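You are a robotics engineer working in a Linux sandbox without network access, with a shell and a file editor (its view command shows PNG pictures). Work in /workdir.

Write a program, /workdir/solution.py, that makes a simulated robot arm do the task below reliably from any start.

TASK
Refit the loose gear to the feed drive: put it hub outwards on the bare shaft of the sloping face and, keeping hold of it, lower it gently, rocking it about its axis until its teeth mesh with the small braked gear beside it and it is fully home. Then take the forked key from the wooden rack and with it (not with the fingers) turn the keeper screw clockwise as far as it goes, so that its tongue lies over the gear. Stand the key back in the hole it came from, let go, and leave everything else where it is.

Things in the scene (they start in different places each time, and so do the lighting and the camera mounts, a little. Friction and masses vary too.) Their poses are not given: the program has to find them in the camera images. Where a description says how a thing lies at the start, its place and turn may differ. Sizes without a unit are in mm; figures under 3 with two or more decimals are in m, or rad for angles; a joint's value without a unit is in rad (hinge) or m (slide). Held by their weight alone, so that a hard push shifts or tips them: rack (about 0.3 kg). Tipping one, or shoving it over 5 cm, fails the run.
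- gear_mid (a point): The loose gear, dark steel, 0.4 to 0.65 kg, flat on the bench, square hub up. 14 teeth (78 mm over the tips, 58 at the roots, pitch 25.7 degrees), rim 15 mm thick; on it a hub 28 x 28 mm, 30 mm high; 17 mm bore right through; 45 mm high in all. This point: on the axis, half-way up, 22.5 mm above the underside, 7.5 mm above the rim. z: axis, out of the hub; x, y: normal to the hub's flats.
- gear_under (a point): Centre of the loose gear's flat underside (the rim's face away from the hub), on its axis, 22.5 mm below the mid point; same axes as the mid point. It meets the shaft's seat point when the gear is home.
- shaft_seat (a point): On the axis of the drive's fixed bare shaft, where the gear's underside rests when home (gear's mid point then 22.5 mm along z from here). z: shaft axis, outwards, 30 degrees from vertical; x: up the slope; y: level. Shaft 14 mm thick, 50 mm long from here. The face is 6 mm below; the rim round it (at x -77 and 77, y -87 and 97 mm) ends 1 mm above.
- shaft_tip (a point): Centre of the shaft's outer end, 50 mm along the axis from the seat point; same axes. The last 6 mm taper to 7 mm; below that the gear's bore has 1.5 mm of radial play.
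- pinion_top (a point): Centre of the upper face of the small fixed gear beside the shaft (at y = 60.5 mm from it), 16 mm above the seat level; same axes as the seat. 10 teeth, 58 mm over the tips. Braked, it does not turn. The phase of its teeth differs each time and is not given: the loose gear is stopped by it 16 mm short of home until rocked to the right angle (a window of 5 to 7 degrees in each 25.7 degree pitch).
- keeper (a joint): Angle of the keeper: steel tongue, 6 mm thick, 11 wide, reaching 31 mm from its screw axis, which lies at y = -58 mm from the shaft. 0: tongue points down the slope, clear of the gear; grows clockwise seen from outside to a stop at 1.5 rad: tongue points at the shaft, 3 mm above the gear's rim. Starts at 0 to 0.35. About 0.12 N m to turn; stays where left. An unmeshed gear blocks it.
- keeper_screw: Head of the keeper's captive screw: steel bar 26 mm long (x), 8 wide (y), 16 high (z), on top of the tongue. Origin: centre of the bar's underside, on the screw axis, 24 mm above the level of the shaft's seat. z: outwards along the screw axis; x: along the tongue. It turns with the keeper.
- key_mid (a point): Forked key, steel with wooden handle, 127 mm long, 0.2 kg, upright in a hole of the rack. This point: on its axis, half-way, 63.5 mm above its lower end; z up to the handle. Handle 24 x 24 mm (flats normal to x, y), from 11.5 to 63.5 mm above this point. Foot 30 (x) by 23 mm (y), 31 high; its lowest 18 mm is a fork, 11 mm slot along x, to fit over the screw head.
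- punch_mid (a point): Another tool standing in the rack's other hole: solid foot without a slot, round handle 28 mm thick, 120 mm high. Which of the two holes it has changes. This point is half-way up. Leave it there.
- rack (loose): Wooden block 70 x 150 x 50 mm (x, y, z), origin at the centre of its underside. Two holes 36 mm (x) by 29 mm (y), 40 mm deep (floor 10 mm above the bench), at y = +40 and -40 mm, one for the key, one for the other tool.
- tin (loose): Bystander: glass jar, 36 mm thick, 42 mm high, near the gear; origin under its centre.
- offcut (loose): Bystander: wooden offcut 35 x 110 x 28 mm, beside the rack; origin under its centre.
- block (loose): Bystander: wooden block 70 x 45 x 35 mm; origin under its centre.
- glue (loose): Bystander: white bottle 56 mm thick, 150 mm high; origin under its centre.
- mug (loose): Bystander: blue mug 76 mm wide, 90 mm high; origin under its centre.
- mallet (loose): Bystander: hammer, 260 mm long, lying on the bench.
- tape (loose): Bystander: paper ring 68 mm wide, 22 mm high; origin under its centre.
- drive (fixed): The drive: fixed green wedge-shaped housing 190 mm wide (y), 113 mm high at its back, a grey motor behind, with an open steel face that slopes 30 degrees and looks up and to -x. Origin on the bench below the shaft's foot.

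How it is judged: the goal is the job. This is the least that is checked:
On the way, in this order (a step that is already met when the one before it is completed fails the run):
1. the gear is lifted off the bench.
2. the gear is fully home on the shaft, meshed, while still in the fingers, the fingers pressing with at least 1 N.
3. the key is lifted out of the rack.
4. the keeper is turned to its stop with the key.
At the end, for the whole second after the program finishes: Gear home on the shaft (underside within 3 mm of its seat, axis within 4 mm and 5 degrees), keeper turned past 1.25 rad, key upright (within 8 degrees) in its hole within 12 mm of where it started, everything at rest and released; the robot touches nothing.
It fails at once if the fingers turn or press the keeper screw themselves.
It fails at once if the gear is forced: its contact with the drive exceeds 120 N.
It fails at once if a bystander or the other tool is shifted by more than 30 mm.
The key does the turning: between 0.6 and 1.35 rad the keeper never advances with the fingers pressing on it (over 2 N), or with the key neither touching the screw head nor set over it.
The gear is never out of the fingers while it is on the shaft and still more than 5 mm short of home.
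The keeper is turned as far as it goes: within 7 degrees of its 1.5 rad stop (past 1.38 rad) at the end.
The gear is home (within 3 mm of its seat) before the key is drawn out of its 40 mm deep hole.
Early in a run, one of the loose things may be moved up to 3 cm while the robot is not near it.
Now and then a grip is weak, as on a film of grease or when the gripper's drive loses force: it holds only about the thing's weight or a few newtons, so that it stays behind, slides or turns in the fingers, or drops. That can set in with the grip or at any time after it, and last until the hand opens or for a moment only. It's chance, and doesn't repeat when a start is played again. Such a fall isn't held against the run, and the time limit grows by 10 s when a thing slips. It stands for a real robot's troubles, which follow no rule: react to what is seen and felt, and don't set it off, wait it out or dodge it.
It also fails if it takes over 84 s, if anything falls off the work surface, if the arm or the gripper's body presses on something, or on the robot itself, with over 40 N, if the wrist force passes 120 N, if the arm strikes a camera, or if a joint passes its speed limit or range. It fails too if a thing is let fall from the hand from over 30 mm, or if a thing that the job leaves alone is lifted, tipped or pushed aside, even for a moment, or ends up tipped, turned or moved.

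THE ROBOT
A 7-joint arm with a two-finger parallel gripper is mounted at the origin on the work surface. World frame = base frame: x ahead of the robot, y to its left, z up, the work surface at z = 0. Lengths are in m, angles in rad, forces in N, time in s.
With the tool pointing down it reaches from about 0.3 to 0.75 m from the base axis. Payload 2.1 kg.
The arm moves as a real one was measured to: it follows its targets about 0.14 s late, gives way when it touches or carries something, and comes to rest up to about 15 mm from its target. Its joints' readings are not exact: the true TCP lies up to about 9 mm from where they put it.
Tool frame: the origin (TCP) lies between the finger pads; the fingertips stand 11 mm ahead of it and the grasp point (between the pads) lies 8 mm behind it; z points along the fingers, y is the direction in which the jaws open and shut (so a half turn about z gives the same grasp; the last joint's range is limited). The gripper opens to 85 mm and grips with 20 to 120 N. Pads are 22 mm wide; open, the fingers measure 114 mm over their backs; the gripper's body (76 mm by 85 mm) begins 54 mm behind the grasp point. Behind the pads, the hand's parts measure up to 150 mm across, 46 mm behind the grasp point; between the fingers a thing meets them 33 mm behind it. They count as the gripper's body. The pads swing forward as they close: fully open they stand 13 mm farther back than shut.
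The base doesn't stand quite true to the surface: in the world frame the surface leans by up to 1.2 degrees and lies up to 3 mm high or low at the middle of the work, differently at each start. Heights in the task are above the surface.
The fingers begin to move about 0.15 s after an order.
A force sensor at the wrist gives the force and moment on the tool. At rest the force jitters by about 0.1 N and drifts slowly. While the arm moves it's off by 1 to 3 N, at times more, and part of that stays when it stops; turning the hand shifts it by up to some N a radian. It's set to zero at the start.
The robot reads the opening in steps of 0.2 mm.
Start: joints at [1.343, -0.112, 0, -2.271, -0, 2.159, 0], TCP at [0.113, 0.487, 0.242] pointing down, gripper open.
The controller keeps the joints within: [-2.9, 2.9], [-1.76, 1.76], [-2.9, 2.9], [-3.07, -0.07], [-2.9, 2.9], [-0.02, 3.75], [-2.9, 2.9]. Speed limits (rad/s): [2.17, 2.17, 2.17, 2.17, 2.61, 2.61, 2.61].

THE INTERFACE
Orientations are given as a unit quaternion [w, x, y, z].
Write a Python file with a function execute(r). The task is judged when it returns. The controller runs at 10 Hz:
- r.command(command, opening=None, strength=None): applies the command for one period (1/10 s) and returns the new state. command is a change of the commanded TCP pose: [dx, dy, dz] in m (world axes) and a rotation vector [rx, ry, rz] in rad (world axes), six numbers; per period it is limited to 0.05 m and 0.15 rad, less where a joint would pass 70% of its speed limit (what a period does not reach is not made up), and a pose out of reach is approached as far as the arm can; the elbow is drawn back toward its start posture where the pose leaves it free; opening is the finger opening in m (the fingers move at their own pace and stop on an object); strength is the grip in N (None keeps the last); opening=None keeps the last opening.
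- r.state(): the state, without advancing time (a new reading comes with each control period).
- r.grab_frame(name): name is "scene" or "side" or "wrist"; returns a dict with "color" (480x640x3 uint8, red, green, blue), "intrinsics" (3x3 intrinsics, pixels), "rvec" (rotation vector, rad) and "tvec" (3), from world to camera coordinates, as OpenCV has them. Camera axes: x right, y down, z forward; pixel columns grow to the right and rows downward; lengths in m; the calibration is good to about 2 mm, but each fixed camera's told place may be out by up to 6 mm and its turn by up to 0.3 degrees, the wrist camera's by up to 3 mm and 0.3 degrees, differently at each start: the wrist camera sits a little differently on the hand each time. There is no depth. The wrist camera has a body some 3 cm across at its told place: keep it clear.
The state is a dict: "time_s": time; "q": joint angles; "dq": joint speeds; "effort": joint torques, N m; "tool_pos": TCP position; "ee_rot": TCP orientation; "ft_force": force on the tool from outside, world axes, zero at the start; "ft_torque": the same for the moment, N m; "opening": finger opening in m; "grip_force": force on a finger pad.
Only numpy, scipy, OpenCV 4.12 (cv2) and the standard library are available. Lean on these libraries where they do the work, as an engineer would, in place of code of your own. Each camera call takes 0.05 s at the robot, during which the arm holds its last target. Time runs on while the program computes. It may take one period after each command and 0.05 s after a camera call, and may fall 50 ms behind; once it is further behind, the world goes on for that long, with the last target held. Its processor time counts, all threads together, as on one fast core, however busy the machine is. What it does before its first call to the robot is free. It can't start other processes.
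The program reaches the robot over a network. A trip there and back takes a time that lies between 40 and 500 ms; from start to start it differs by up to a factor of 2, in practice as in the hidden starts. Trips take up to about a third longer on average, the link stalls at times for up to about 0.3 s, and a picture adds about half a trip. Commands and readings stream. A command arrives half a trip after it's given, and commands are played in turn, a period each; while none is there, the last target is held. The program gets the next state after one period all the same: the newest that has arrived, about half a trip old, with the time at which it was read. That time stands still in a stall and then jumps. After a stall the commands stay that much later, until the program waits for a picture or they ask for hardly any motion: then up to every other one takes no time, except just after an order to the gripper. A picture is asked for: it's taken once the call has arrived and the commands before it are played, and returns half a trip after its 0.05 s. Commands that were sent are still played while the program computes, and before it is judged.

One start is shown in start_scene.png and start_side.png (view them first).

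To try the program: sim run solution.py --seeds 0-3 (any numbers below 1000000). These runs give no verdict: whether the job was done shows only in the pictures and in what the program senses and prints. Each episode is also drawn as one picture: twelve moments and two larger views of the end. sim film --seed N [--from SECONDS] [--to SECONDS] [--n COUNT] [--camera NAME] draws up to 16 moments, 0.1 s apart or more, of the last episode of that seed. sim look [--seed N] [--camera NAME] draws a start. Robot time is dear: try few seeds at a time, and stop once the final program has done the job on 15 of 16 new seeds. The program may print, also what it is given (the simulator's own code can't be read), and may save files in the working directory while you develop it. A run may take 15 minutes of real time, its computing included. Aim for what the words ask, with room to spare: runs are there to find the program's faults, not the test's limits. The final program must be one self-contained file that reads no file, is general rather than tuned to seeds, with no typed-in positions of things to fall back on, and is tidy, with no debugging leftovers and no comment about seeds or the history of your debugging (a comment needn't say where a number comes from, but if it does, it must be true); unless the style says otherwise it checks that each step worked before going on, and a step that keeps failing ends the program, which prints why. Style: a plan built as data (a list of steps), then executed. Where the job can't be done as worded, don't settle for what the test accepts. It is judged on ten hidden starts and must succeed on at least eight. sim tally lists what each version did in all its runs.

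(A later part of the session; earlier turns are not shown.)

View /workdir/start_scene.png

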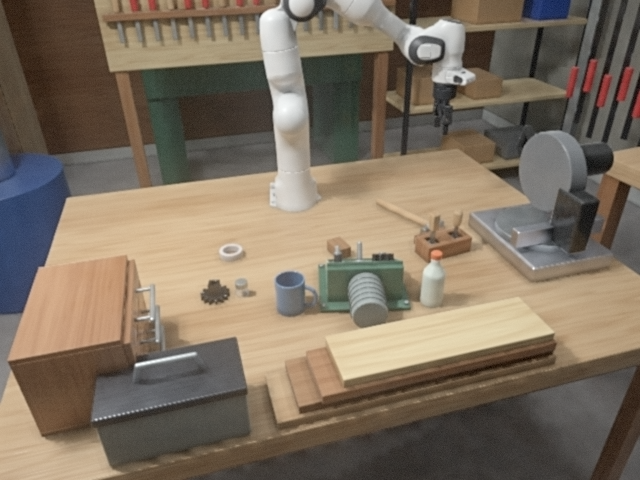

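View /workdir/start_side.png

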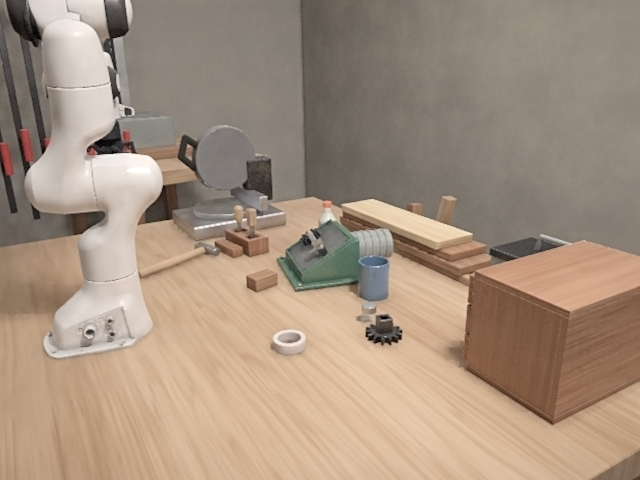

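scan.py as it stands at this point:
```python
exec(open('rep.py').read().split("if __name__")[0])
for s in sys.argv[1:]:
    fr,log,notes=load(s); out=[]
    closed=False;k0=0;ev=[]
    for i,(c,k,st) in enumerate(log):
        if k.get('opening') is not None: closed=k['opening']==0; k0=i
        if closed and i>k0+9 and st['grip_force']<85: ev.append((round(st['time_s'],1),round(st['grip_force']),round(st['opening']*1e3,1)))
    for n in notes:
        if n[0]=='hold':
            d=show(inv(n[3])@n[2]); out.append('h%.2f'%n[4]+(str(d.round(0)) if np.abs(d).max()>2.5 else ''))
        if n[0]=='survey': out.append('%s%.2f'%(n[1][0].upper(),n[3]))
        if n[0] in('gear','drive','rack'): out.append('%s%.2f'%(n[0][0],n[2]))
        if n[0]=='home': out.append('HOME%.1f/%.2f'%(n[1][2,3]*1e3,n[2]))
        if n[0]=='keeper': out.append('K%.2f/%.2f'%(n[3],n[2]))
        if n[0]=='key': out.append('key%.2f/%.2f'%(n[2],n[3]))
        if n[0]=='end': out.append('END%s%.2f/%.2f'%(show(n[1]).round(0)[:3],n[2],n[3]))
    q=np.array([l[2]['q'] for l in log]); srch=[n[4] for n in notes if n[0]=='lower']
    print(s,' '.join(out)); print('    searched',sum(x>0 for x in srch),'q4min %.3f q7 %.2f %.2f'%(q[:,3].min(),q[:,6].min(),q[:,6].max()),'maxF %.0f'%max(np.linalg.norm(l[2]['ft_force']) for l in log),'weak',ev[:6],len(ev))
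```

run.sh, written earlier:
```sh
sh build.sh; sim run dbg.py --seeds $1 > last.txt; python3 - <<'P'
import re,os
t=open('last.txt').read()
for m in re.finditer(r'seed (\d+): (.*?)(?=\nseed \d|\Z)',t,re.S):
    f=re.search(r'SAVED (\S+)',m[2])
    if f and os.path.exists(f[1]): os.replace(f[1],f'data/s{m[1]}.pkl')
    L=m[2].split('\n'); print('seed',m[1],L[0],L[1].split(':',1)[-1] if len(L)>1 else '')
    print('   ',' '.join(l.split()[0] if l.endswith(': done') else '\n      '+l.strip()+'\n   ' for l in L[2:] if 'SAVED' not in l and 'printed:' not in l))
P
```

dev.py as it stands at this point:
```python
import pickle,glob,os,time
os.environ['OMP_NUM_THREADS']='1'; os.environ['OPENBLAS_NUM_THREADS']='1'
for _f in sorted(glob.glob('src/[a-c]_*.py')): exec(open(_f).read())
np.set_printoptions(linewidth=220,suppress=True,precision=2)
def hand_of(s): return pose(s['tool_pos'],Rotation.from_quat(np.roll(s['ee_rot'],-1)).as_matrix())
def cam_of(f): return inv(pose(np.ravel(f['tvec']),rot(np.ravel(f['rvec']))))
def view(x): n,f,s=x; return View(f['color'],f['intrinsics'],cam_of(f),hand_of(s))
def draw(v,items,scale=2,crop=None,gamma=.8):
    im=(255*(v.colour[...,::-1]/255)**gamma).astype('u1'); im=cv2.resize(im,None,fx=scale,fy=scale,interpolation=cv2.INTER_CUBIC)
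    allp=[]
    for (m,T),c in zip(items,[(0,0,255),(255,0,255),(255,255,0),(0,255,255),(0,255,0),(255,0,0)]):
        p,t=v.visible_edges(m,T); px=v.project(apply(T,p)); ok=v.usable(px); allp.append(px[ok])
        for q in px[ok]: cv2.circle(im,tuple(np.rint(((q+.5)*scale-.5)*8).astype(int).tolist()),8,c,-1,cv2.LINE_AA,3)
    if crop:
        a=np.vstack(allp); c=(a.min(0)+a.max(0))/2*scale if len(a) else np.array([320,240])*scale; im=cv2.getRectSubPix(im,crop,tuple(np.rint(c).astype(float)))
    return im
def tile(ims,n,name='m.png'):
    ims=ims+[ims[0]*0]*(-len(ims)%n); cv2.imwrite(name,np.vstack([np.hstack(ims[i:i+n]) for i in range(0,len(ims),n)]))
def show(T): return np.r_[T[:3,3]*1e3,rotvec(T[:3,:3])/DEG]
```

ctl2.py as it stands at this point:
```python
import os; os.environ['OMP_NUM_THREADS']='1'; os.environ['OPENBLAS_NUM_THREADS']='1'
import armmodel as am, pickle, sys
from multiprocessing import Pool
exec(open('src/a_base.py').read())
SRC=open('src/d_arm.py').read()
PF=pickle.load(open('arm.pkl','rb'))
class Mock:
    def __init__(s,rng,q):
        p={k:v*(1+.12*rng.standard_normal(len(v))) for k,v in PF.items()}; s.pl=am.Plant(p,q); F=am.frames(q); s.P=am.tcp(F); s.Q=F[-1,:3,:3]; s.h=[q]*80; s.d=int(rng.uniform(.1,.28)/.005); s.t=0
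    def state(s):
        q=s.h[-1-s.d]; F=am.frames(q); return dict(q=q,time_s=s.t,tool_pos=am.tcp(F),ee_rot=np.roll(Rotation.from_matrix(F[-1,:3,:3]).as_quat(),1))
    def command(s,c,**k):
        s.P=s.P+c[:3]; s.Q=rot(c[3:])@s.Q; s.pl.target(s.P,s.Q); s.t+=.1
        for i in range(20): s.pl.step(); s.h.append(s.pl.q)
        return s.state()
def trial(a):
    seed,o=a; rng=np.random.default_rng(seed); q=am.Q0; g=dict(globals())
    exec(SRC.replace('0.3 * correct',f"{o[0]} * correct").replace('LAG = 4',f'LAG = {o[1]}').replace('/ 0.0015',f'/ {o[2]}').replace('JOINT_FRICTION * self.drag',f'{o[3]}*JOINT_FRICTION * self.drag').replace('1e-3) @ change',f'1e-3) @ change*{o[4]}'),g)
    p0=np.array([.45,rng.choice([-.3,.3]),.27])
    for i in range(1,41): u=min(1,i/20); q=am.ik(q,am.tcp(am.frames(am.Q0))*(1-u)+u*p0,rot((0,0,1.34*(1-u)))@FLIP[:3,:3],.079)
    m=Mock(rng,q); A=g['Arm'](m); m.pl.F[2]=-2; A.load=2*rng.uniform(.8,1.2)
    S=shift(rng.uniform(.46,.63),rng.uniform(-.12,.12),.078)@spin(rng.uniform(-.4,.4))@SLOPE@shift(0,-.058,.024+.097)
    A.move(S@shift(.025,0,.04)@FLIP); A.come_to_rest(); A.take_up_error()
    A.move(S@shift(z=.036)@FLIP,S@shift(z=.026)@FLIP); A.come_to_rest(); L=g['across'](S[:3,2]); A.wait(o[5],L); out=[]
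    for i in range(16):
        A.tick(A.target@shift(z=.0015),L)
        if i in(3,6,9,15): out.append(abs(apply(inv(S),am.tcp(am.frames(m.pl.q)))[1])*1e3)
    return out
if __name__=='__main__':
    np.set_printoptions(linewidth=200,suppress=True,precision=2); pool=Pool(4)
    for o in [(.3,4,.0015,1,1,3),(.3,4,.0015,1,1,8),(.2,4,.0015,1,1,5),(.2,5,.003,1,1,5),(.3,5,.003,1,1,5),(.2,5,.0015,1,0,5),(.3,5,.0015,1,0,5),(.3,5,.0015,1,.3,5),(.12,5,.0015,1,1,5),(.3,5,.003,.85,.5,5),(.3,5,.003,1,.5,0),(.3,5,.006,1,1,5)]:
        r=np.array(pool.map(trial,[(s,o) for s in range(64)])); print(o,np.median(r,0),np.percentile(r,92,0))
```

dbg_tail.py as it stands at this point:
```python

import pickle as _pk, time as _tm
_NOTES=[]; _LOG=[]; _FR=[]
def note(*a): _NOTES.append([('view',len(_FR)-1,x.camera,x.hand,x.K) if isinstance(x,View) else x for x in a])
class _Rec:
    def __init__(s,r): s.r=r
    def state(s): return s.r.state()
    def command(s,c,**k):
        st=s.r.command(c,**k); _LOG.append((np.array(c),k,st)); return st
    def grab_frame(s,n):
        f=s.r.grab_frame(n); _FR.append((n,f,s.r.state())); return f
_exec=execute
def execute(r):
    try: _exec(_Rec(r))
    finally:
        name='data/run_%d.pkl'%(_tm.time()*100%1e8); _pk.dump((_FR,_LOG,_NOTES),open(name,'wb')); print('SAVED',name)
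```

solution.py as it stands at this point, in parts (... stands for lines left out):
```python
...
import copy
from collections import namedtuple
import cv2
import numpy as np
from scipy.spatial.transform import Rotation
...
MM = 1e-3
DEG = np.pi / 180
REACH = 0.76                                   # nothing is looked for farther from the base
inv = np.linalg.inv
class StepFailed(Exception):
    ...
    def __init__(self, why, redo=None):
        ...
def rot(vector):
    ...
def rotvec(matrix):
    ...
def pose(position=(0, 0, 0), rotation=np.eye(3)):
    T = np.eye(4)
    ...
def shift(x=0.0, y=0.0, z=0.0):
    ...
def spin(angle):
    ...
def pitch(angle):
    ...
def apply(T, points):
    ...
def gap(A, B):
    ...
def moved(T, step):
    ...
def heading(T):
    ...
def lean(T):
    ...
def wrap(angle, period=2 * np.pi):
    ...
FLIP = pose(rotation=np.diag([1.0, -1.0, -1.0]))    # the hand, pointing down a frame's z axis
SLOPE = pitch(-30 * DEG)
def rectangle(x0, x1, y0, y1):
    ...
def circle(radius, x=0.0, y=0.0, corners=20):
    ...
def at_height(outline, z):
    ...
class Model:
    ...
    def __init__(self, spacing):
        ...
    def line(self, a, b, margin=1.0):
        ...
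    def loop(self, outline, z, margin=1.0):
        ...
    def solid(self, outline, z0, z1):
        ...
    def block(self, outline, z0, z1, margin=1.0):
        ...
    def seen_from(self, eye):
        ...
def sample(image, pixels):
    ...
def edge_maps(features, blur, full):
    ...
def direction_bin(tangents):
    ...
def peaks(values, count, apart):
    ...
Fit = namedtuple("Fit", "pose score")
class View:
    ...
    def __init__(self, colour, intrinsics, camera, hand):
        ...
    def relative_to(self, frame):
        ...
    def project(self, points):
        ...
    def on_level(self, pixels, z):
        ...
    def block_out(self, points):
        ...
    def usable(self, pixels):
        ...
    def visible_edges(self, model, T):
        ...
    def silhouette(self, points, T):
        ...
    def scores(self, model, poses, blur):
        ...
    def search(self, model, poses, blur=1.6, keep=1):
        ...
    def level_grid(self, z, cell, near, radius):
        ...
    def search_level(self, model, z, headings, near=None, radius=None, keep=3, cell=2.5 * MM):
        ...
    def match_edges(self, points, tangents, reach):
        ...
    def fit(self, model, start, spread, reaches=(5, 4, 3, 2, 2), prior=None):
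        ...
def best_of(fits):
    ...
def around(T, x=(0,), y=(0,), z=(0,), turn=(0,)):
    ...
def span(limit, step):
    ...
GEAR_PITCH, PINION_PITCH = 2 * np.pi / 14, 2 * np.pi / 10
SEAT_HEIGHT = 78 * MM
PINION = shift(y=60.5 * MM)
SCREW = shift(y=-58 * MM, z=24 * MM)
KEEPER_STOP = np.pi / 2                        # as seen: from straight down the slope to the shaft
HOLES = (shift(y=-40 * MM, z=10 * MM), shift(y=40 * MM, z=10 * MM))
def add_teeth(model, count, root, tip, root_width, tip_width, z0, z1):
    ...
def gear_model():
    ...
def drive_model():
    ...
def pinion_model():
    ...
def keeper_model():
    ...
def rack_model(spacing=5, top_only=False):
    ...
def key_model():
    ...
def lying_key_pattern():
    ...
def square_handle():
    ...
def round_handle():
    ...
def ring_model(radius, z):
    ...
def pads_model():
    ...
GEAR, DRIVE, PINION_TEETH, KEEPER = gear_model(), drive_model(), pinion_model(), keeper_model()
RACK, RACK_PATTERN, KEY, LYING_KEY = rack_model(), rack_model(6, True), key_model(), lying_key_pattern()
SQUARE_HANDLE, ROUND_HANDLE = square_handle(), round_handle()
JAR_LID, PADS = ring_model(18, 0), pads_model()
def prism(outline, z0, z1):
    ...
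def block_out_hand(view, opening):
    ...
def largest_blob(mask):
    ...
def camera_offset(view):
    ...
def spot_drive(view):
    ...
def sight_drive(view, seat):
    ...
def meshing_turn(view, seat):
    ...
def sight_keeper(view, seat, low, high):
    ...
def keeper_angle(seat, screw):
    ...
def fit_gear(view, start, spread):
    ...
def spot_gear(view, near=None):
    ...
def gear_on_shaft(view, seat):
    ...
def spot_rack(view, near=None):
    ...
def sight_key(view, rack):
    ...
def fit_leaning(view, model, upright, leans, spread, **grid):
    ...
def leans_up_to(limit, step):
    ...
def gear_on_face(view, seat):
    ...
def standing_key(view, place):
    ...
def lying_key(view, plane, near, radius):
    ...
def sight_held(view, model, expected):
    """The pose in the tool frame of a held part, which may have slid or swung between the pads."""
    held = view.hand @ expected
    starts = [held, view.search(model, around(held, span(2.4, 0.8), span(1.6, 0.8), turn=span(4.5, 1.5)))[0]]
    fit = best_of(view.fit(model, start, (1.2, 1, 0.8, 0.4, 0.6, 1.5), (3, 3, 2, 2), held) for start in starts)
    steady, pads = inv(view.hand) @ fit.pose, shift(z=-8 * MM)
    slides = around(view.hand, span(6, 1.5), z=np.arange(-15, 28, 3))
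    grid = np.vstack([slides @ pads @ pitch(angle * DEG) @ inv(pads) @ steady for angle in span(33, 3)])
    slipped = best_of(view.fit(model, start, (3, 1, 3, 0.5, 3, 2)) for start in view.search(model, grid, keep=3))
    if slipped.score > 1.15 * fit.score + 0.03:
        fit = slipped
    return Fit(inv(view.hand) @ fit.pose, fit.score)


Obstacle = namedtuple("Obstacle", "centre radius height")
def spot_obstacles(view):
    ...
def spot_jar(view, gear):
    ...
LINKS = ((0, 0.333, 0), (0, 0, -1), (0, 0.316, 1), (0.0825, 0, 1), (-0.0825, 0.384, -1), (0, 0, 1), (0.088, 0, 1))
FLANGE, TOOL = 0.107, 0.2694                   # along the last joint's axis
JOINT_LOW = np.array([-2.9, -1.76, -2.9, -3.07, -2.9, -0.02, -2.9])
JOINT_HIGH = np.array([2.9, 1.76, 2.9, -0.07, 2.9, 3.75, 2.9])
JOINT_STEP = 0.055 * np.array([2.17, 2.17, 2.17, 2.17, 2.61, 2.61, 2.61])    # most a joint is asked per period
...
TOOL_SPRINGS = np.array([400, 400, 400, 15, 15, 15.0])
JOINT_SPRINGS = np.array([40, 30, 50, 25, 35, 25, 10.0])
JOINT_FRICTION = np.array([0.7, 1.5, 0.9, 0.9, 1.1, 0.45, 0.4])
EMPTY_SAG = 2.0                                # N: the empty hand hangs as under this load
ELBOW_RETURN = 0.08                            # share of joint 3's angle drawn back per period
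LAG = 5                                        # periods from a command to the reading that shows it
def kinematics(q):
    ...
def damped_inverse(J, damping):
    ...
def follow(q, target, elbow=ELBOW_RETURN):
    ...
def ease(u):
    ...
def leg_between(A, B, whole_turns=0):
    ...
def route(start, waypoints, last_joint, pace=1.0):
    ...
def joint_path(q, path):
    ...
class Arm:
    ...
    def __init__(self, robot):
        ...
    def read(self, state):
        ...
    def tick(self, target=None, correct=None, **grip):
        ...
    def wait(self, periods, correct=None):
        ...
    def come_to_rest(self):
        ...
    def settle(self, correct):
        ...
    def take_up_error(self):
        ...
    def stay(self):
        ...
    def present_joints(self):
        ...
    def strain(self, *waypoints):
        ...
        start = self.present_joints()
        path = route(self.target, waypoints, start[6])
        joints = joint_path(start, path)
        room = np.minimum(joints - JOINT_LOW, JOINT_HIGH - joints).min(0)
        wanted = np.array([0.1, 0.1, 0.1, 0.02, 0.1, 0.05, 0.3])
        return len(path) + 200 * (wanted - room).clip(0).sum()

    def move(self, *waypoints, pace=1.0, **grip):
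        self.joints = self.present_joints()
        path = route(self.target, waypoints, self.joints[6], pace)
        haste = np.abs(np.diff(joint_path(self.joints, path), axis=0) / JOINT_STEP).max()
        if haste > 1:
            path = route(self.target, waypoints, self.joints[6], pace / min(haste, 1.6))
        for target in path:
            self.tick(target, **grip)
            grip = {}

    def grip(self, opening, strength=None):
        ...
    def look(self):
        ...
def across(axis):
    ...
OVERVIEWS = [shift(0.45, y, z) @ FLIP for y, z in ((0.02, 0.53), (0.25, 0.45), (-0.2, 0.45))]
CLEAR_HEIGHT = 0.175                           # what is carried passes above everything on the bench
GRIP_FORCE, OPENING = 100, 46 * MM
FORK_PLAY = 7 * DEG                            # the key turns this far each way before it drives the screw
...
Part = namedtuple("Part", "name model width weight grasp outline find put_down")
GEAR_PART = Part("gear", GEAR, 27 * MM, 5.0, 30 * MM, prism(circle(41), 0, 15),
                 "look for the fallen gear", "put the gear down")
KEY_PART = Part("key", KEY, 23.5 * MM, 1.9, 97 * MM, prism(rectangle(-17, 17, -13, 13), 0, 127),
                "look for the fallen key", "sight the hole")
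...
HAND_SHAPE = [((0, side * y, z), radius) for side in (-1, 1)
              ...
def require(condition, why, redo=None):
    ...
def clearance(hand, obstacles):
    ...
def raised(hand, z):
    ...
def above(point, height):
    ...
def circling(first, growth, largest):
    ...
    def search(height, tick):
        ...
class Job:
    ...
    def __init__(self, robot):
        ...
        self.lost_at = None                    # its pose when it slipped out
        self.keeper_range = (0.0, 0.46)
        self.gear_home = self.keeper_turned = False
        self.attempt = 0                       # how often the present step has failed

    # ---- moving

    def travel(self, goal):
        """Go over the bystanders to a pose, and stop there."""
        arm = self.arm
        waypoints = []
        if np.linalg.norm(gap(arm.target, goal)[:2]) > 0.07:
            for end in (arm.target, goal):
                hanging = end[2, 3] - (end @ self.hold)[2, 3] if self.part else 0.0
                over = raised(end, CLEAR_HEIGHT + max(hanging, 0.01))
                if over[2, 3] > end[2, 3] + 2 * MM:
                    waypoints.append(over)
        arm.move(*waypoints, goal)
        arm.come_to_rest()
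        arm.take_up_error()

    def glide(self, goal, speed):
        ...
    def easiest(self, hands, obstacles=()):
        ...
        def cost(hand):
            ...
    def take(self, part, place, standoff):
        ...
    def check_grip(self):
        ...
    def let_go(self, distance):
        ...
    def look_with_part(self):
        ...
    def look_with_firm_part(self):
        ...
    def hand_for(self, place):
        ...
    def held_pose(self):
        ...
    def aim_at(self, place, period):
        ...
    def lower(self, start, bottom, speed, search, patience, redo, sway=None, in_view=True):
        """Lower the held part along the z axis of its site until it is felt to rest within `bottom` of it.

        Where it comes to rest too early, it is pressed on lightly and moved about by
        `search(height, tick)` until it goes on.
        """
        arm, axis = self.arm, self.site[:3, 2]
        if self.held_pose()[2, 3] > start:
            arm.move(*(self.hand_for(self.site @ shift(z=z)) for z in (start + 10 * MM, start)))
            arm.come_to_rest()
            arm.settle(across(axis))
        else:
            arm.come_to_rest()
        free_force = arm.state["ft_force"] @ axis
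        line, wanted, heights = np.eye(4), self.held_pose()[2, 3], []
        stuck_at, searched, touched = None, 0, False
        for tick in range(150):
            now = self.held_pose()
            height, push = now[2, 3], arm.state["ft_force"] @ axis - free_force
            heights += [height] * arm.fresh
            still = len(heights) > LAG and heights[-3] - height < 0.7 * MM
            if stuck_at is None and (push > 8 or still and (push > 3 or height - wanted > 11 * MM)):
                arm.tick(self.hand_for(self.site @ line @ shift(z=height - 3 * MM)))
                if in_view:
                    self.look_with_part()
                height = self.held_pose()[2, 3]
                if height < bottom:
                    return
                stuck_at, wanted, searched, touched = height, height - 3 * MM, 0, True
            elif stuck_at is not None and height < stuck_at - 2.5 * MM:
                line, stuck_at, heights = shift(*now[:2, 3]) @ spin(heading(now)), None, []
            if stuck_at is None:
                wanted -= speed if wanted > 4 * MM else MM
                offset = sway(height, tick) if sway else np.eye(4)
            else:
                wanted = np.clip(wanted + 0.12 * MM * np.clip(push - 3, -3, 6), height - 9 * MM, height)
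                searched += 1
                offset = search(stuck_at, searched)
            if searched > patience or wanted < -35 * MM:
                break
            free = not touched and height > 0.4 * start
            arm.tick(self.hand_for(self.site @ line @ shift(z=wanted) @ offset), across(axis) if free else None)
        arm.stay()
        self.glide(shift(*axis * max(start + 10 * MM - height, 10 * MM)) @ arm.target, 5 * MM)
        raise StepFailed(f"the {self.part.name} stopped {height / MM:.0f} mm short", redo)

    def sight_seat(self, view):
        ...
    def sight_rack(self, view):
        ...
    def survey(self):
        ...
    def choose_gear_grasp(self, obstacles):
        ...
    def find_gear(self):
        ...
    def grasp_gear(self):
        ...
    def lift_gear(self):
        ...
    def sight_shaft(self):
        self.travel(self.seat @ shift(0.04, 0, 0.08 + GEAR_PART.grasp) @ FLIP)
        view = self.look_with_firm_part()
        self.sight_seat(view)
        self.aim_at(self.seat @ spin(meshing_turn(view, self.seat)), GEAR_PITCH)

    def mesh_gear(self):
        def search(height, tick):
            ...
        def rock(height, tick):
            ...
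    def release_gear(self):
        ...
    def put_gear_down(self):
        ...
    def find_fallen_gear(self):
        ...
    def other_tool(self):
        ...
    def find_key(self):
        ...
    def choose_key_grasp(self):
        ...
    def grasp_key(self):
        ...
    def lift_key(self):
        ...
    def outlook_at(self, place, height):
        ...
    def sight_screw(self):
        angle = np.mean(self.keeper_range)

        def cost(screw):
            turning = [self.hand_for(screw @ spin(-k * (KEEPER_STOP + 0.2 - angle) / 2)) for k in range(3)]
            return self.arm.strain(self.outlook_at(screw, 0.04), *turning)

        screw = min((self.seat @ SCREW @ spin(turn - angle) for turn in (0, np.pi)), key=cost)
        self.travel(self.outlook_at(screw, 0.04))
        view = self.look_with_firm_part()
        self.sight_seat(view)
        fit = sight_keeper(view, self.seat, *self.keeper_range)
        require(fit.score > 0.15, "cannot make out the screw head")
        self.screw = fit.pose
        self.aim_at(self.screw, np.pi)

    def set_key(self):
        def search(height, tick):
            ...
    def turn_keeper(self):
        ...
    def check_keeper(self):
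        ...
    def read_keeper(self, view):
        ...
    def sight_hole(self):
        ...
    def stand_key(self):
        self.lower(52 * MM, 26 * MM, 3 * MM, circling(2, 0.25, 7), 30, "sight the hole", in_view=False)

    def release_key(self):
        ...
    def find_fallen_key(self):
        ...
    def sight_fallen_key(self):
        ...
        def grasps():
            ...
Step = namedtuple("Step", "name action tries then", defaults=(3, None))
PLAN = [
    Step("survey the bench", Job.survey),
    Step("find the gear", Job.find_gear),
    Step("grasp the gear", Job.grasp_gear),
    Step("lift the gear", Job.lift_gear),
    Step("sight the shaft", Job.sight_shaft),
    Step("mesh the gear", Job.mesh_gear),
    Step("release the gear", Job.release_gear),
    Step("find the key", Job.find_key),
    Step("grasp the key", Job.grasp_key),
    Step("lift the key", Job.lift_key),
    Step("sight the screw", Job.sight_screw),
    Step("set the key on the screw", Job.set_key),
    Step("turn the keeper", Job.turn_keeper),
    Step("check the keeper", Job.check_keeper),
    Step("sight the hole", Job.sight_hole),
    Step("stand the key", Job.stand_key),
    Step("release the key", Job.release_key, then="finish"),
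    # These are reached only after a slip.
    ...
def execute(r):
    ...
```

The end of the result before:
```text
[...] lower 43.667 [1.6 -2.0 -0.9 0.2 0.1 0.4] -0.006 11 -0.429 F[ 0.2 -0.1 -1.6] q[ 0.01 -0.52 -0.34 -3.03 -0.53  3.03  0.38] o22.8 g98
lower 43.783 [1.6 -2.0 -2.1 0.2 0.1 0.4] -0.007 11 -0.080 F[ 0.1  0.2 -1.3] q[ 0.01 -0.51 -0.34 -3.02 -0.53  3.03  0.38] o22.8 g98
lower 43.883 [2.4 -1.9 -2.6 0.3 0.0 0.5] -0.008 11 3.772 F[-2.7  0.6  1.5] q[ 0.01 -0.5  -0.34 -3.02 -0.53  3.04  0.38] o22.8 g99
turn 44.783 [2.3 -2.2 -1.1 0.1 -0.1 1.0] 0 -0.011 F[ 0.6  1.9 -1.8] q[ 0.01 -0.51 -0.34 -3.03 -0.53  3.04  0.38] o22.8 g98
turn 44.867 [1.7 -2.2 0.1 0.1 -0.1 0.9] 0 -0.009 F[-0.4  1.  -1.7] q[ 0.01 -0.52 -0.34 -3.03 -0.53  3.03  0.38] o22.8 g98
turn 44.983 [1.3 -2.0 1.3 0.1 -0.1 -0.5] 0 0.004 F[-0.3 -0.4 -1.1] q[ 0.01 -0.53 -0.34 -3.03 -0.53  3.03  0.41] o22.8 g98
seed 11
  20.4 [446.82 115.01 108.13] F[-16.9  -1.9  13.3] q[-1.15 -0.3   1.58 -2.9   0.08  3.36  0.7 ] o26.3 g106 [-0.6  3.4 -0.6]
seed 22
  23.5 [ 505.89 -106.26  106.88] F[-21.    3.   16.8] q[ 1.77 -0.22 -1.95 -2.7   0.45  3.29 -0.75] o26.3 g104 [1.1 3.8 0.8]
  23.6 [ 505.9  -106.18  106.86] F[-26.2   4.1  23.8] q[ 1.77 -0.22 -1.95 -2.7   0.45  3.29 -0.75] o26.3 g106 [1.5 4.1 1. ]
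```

```bash
cd /workdir; cat > t3.py <<'E'
import os; os.environ['OMP_NUM_THREADS']='1'; os.environ['OPENBLAS_NUM_THREADS']='1'
from multiprocessing import Pool
exec(open('src/a_base.py').read()); exec(open('src/d_arm.py').read())
np.set_printoptions(linewidth=200,suppress=True,precision=2)
Q0=np.array([1.343,-.112,0,-2.271,0,2.159,0])
def go(q,*w,n=0):
    p=route(kinematics(q)[0],list(w),q[6]); return joint_path(q,p+[p[-1]]*n)
def stiff(q,ax):
    _,J,F=kinematics(q); C=J@np.linalg.solve((F.T*TOOL_SPRINGS)@F+np.diag(JOINT_SPRINGS),J.T); return np.linalg.inv(C[:3,:3])[:,:]@ax@ax/1e3
def trial(seed):
    rng=np.random.default_rng(seed); S=shift(rng.uniform(.46,.63),rng.uniform(-.14,.12),.08)@spin(rng.uniform(-.4,.4))@SLOPE
    qg=go(Q0,shift(.45,rng.choice([-.3,.3]),.08)@FLIP,n=40)[-1]; out=[]
    for roll in (0,-15,15,-30,30):
        look=S@shift(.04,0,.11)@FLIP
        j=go(qg,shift(*kinematics(qg)[0][:2,3],.2)@FLIP,look@pose(rotation=rot((roll*DEG,0,0))),n=8)
        j2=go(j[-1],S@shift(z=.1)@FLIP,S@shift(z=.09)@FLIP,n=8)
        j3=joint_path(j2[-1],[S@shift(z=.09-.002*k)@FLIP for k in range(34)])
        out.append((np.abs(j3[:,2]).max(),max(stiff(q,S[:3,2]) for q in j3[-8:]),np.abs(np.diff(j3,axis=0)).max(),np.vstack([j,j2])[:,3].min(),j3[-1,4]))
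    return show(S@inv(SLOPE)),np.array(out)
def show(T): return np.r_[T[:2,3]*1e3,heading(T)/DEG]
R=Pool(4).map(trial,range(60))
for s,o in R:
    if o[0,0]>.9 or o[0,1]>2: print(s.round(),'q3',o[:,0],'k',o[:,1],'q5',o[:,4],'q4',o[:,3].min())
print(np.percentile([o[0,1] for s,o in R],[50,75,90,100]),np.percentile([o[:,1].min() for s,o in R],[50,75,90,100]))
E
python3 t3.py
```

```text
[475. -78.  14.] q3 [1.54 1.58 0.44 1.6  0.19] k [9.53 9.64 1.17 9.59 1.11] q5 [0.79 0.38 1.63 0.3  1.63] q4 -2.9415777487996775
[508. -20. -17.] q3 [1.02 0.16 1.83 0.05 1.84] k [ 1.55  1.02 11.6   1.01 11.6 ] q5 [-1.73 -1.73 -0.4  -1.73 -0.36] q4 -2.8885578948070663
[487.   9.  -6.] q3 [1.88 1.8  0.72 0.33 0.64] k [ 9.82 10.28  1.33  1.02  1.24] q5 [-0.16 -0.34  0.67 -2.08  0.64] q4 -2.9804218238522235
[461.  87. -12.] q3 [1.47 0.39 1.51 0.15 1.53] k [8.3  1.21 8.72 1.15 8.71] q5 [-0.75 -1.68 -0.33 -1.68 -0.23] q4 -2.980100585209899
[491. -36.  18.] q3 [1.63 1.65 0.32 1.66 0.13] k [14.36 10.55  1.09 10.47  1.06] q5 [1.31 0.42 1.62 0.35 1.62] q4 -2.907503096168139
[481. -73.  -4.] q3 [1.04 0.36 0.53 0.41 0.2 ] k [2.54 1.13 1.03 1.1  0.97] q5 [-0.6  -0.38  2.18 -0.35  2.23] q4 -2.9712080629722992
[ 0.92  1.01  1.44 14.36] [0.92 0.98 1.04 1.17]
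```

```bash
cd /workdir; python3 - <<'E'
s=open('src/e_job.py').read()
a=s.index("    def travel"); b=s.index("    def glide")
s=s[:a]+'''    def travel(self, goal, onward=()):
        """Go over the bystanders to a pose, and stop there.

        Over the slope the wrist is nearly straight, and the arm may end up twisted at the shoulder, where it
        is stiff. If the poses that follow (`onward`) would do that, the hand is rolled aside on the way.
        """
        arm = self.arm
        ways = [[]]
        if np.linalg.norm(gap(arm.target, goal)[:2]) > 0.07:
            start, end = (raised(T, CLEAR_HEIGHT + max(self.hanging(T), 0.01)) for T in (arm.target, goal))
            leave = [start] if start[2, 3] > arm.target[2, 3] + 2 * MM else []
            ways = [leave + ([end] if end[2, 3] > goal[2, 3] + 2 * MM else [])]
            if onward:
                ways += [leave + [moved(end, np.r_[0, 0, 0.015, roll * self.seat[:3, 0]])] for roll in (-0.5, 0.5)]
        way = ways[0]
        if len(ways) > 1 and arm.shoulder_twist([*way, goal], onward) > 0.7:
            way = min(ways, key=lambda way: arm.shoulder_twist([*way, goal], onward))
        arm.move(*way, goal)
        arm.come_to_rest()
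        arm.take_up_error()

    def hanging(self, hand):
        """How far below the TCP the held part's underside is."""
        return hand[2, 3] - (hand @ self.hold)[2, 3] if self.part else 0.0

'''+s[b:]
s=s.replace("""        self.travel(self.seat @ shift(0.04, 0, 0.08 + GEAR_PART.grasp) @ FLIP)
""","""        home = self.seat @ shift(z=GEAR_PART.grasp) @ FLIP
        self.travel(home @ shift(0.04, 0, -0.08), [home @ shift(z=-0.06), home])
""")
s=s.replace("""        self.travel(self.outlook_at(screw, 0.04))
""","""        self.travel(self.outlook_at(screw, 0.04), [self.hand_for(screw @ shift(z=z)) for z in (0.025, 0)])
""")
s=s.replace("shift(z=height - 3 * MM)))","shift(z=height - 4 * MM)))").replace("height, height - 3 * MM, 0, True","height, height - 5 * MM, 0, True")
s=s.replace("wanted + 0.12 * MM * np.clip(push - 3, -3, 6)","wanted + 0.2 * MM * np.clip(push - 3, -3, 4)")
s=s.replace("self.lower(52 * MM, 26 * MM, 3 * MM","self.lower(52 * MM, 26 * MM, 3.5 * MM")
open('src/e_job.py','w').write(s)
s=open('src/d_arm.py').read()
s=s.replace('''    def move(self''','''    def shoulder_twist(self, waypoints, onward):
        """The angle of joint 3 after a move, a pause and a slow move onward."""
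        start = self.present_joints()
        path = route(self.target, waypoints, start[6]) + waypoints[-1:] * 10 + route(waypoints[-1], onward, 0, 0.25)
        return abs(joint_path(start, path)[-1, 2])

    def move(self''')
open('src/d_arm.py','w').write(s)
s=open('src/c_parts.py').read()
s=s.replace("    steady, pads = inv(view.hand) @ fit.pose, shift(z=-8 * MM)\n","    steady, pads = inv(view.hand) @ fit.pose, shift(z=-8 * MM)\n    if fit.score > 0.4:\n        return Fit(steady, fit.score)\n")
open('src/c_parts.py','w').write(s)
s=open('dbg_tail.py').read()
s=s.replace("        st=s.r.command(c,**k);","""        for d in DROPS:
            if _CUR[0]==d[0] and d[1]>-6:
                d[1]-=1
                if d[1]==0: k=dict(opening=.04); print('  0.0 s HARNESS drop in',d[0])
                if d[1]==-4 and not k: k=dict(opening=0.)
                break
        for d in DROPS:
            if _CUR[0]!=d[0] and -4<d[1]<=0:
                d[1]-=1
                if d[1]==-4 and not k: k=dict(opening=0.); d[1]=-9
        st=s.r.command(c,**k);""")
s=s.replace("_exec=execute","""_CUR=['']
def _wrap(st):
    def f(job): _CUR[0]=st.name; return st.action(job)
    return st._replace(action=f)
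PLAN=[_wrap(x) for x in PLAN]
_exec=execute""")
open('dbg_tail.py','w').write(s)
E
cat > build.sh <<'E'
(cat src/*.py; echo "DROPS=${DROPS:-[]}"; cat dbg_tail.py) > dbg.py
cat src/*.py | grep -v '^ *note(' > solution.py
E
DROPS='[["lift the gear",1],["lift the key",1]]' sh run.sh 22; python3 scan.py 22; DROPS='[["sight the shaft",12]]' sh run.sh 20;  DROPS='[["sight the screw",10]]' sh run.sh 24; python3 scan.py 20 24
```

```text
seed 22 ran (87.68 s, 5.02 s of it while the program computed)  {'wrist_N': 22.47, 'joint_speed': 0.72}
    3.6 7.2 12.3 
      0.0 s HARNESS drop in lift the gear
    
      13.8 s  lift the gear: the gear has slipped in the fingers
    19.2 21.7 26.7 28.4 32.5 39.0 41.2 43.4 47.1 
      0.0 s HARNESS drop in lift the key
    
      49.3 s  lift the key: the key has slipped in the fingers
    50.6 53.7 55.8 59.3 61.0 63.4 71.7 75.5 76.5 79.5 84.4 86.2 
      the gear is home, the keeper is at its stop and the key stands in its hole
   
22 S0.46 G0.31 R0.55 g0.45 h0.49[ -2.   0. -24.   0.   2.   0.] h0.52 g0.47 h0.51 h0.36[ 3. -0. -5. -0. -3. -2.] d0.57 h0.41 d0.54 HOME-2.8/0.45 r0.59 key0.39/0.45 h0.48[  5.   1. -33.  -0.  -0.   1.] h0.51 r0.63 r0.63 END[-2. -1.  0.]0.40/0.37 h0.46 h0.43 d0.57 K0.34/0.55 h0.42 h0.37 h0.35 d0.55 K1.58/0.54 h0.38 r0.60 r0.62 END[ 0. -1.  0.]0.44/0.45
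    searched 38 q4min -2.825 q7 -0.82 1.50 maxF 24 weak [] 0
seed 20 ran (69.18 s, 4.57 s of it while the program computed)  {'wrist_N': 16.62, 'joint_speed': 0.71}
    3.0 6.1 9.1 10.8 
      0.0 s HARNESS drop in sight the shaft
    
      14.3 s  sight the shaft: the gear slipped out of the fingers
    
      14.3 s  look for the fallen gear: done
    16.1 18.8 21.5 22.9 27.5 34.7 37.7 40.0 43.6 45.4 48.0 52.4 56.5 57.4 61.1 65.8 67.7 
      the gear is home, the keeper is at its stop and the key stands in its hole
   
seed 24 ran (57.77 s, 3.49 s of it while the program computed)  {'wrist_N': 7.28, 'joint_speed': 0.73}
    3.0 6.1 9.6 11.4 16.2 23.0 25.2 27.9 30.8 32.6 
      0.0 s HARNESS drop in sight the screw
    
      35.9 s  sight the screw: the key slipped out of the fingers
    
      37.3 s  look for the fallen key: cannot see the key
    
      38.6 s  look for the fallen key: done
    
      44.7 s  sight the fallen key: done
    
      49.8 s  grasp the key: the fingers have no firm grip on the key's flats
    
      56.1 s  look for the fallen key: cannot see the key
    
      giving up: the step 'look for the fallen key' keeps failing
   
20 S0.55 G0.23 R0.49 g0.37 h0.49 G0.22 g0.38 h0.48 h0.45 d0.57 h0.36 d0.58 HOME0.1/0.45 r0.61 key0.41/0.32 h0.41 h0.38 d0.60 K0.23/0.62 h0.41 h0.46 d0.57 K1.59/0.42 h0.35 r0.57 r0.53 END[-1. -1.  0.]0.48/0.46
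    searched 0 q4min -2.826 q7 -1.02 0.83 maxF 7 weak [] 0
24 S0.51 G0.20 R0.64 g0.44 h0.56 h0.50 d0.56 h0.37 d0.58 HOME-2.1/0.47 r0.64 key0.64/0.56 h0.45
    searched 0 q4min -3.064 q7 -0.91 2.54 maxF 9 weak [] 0
```

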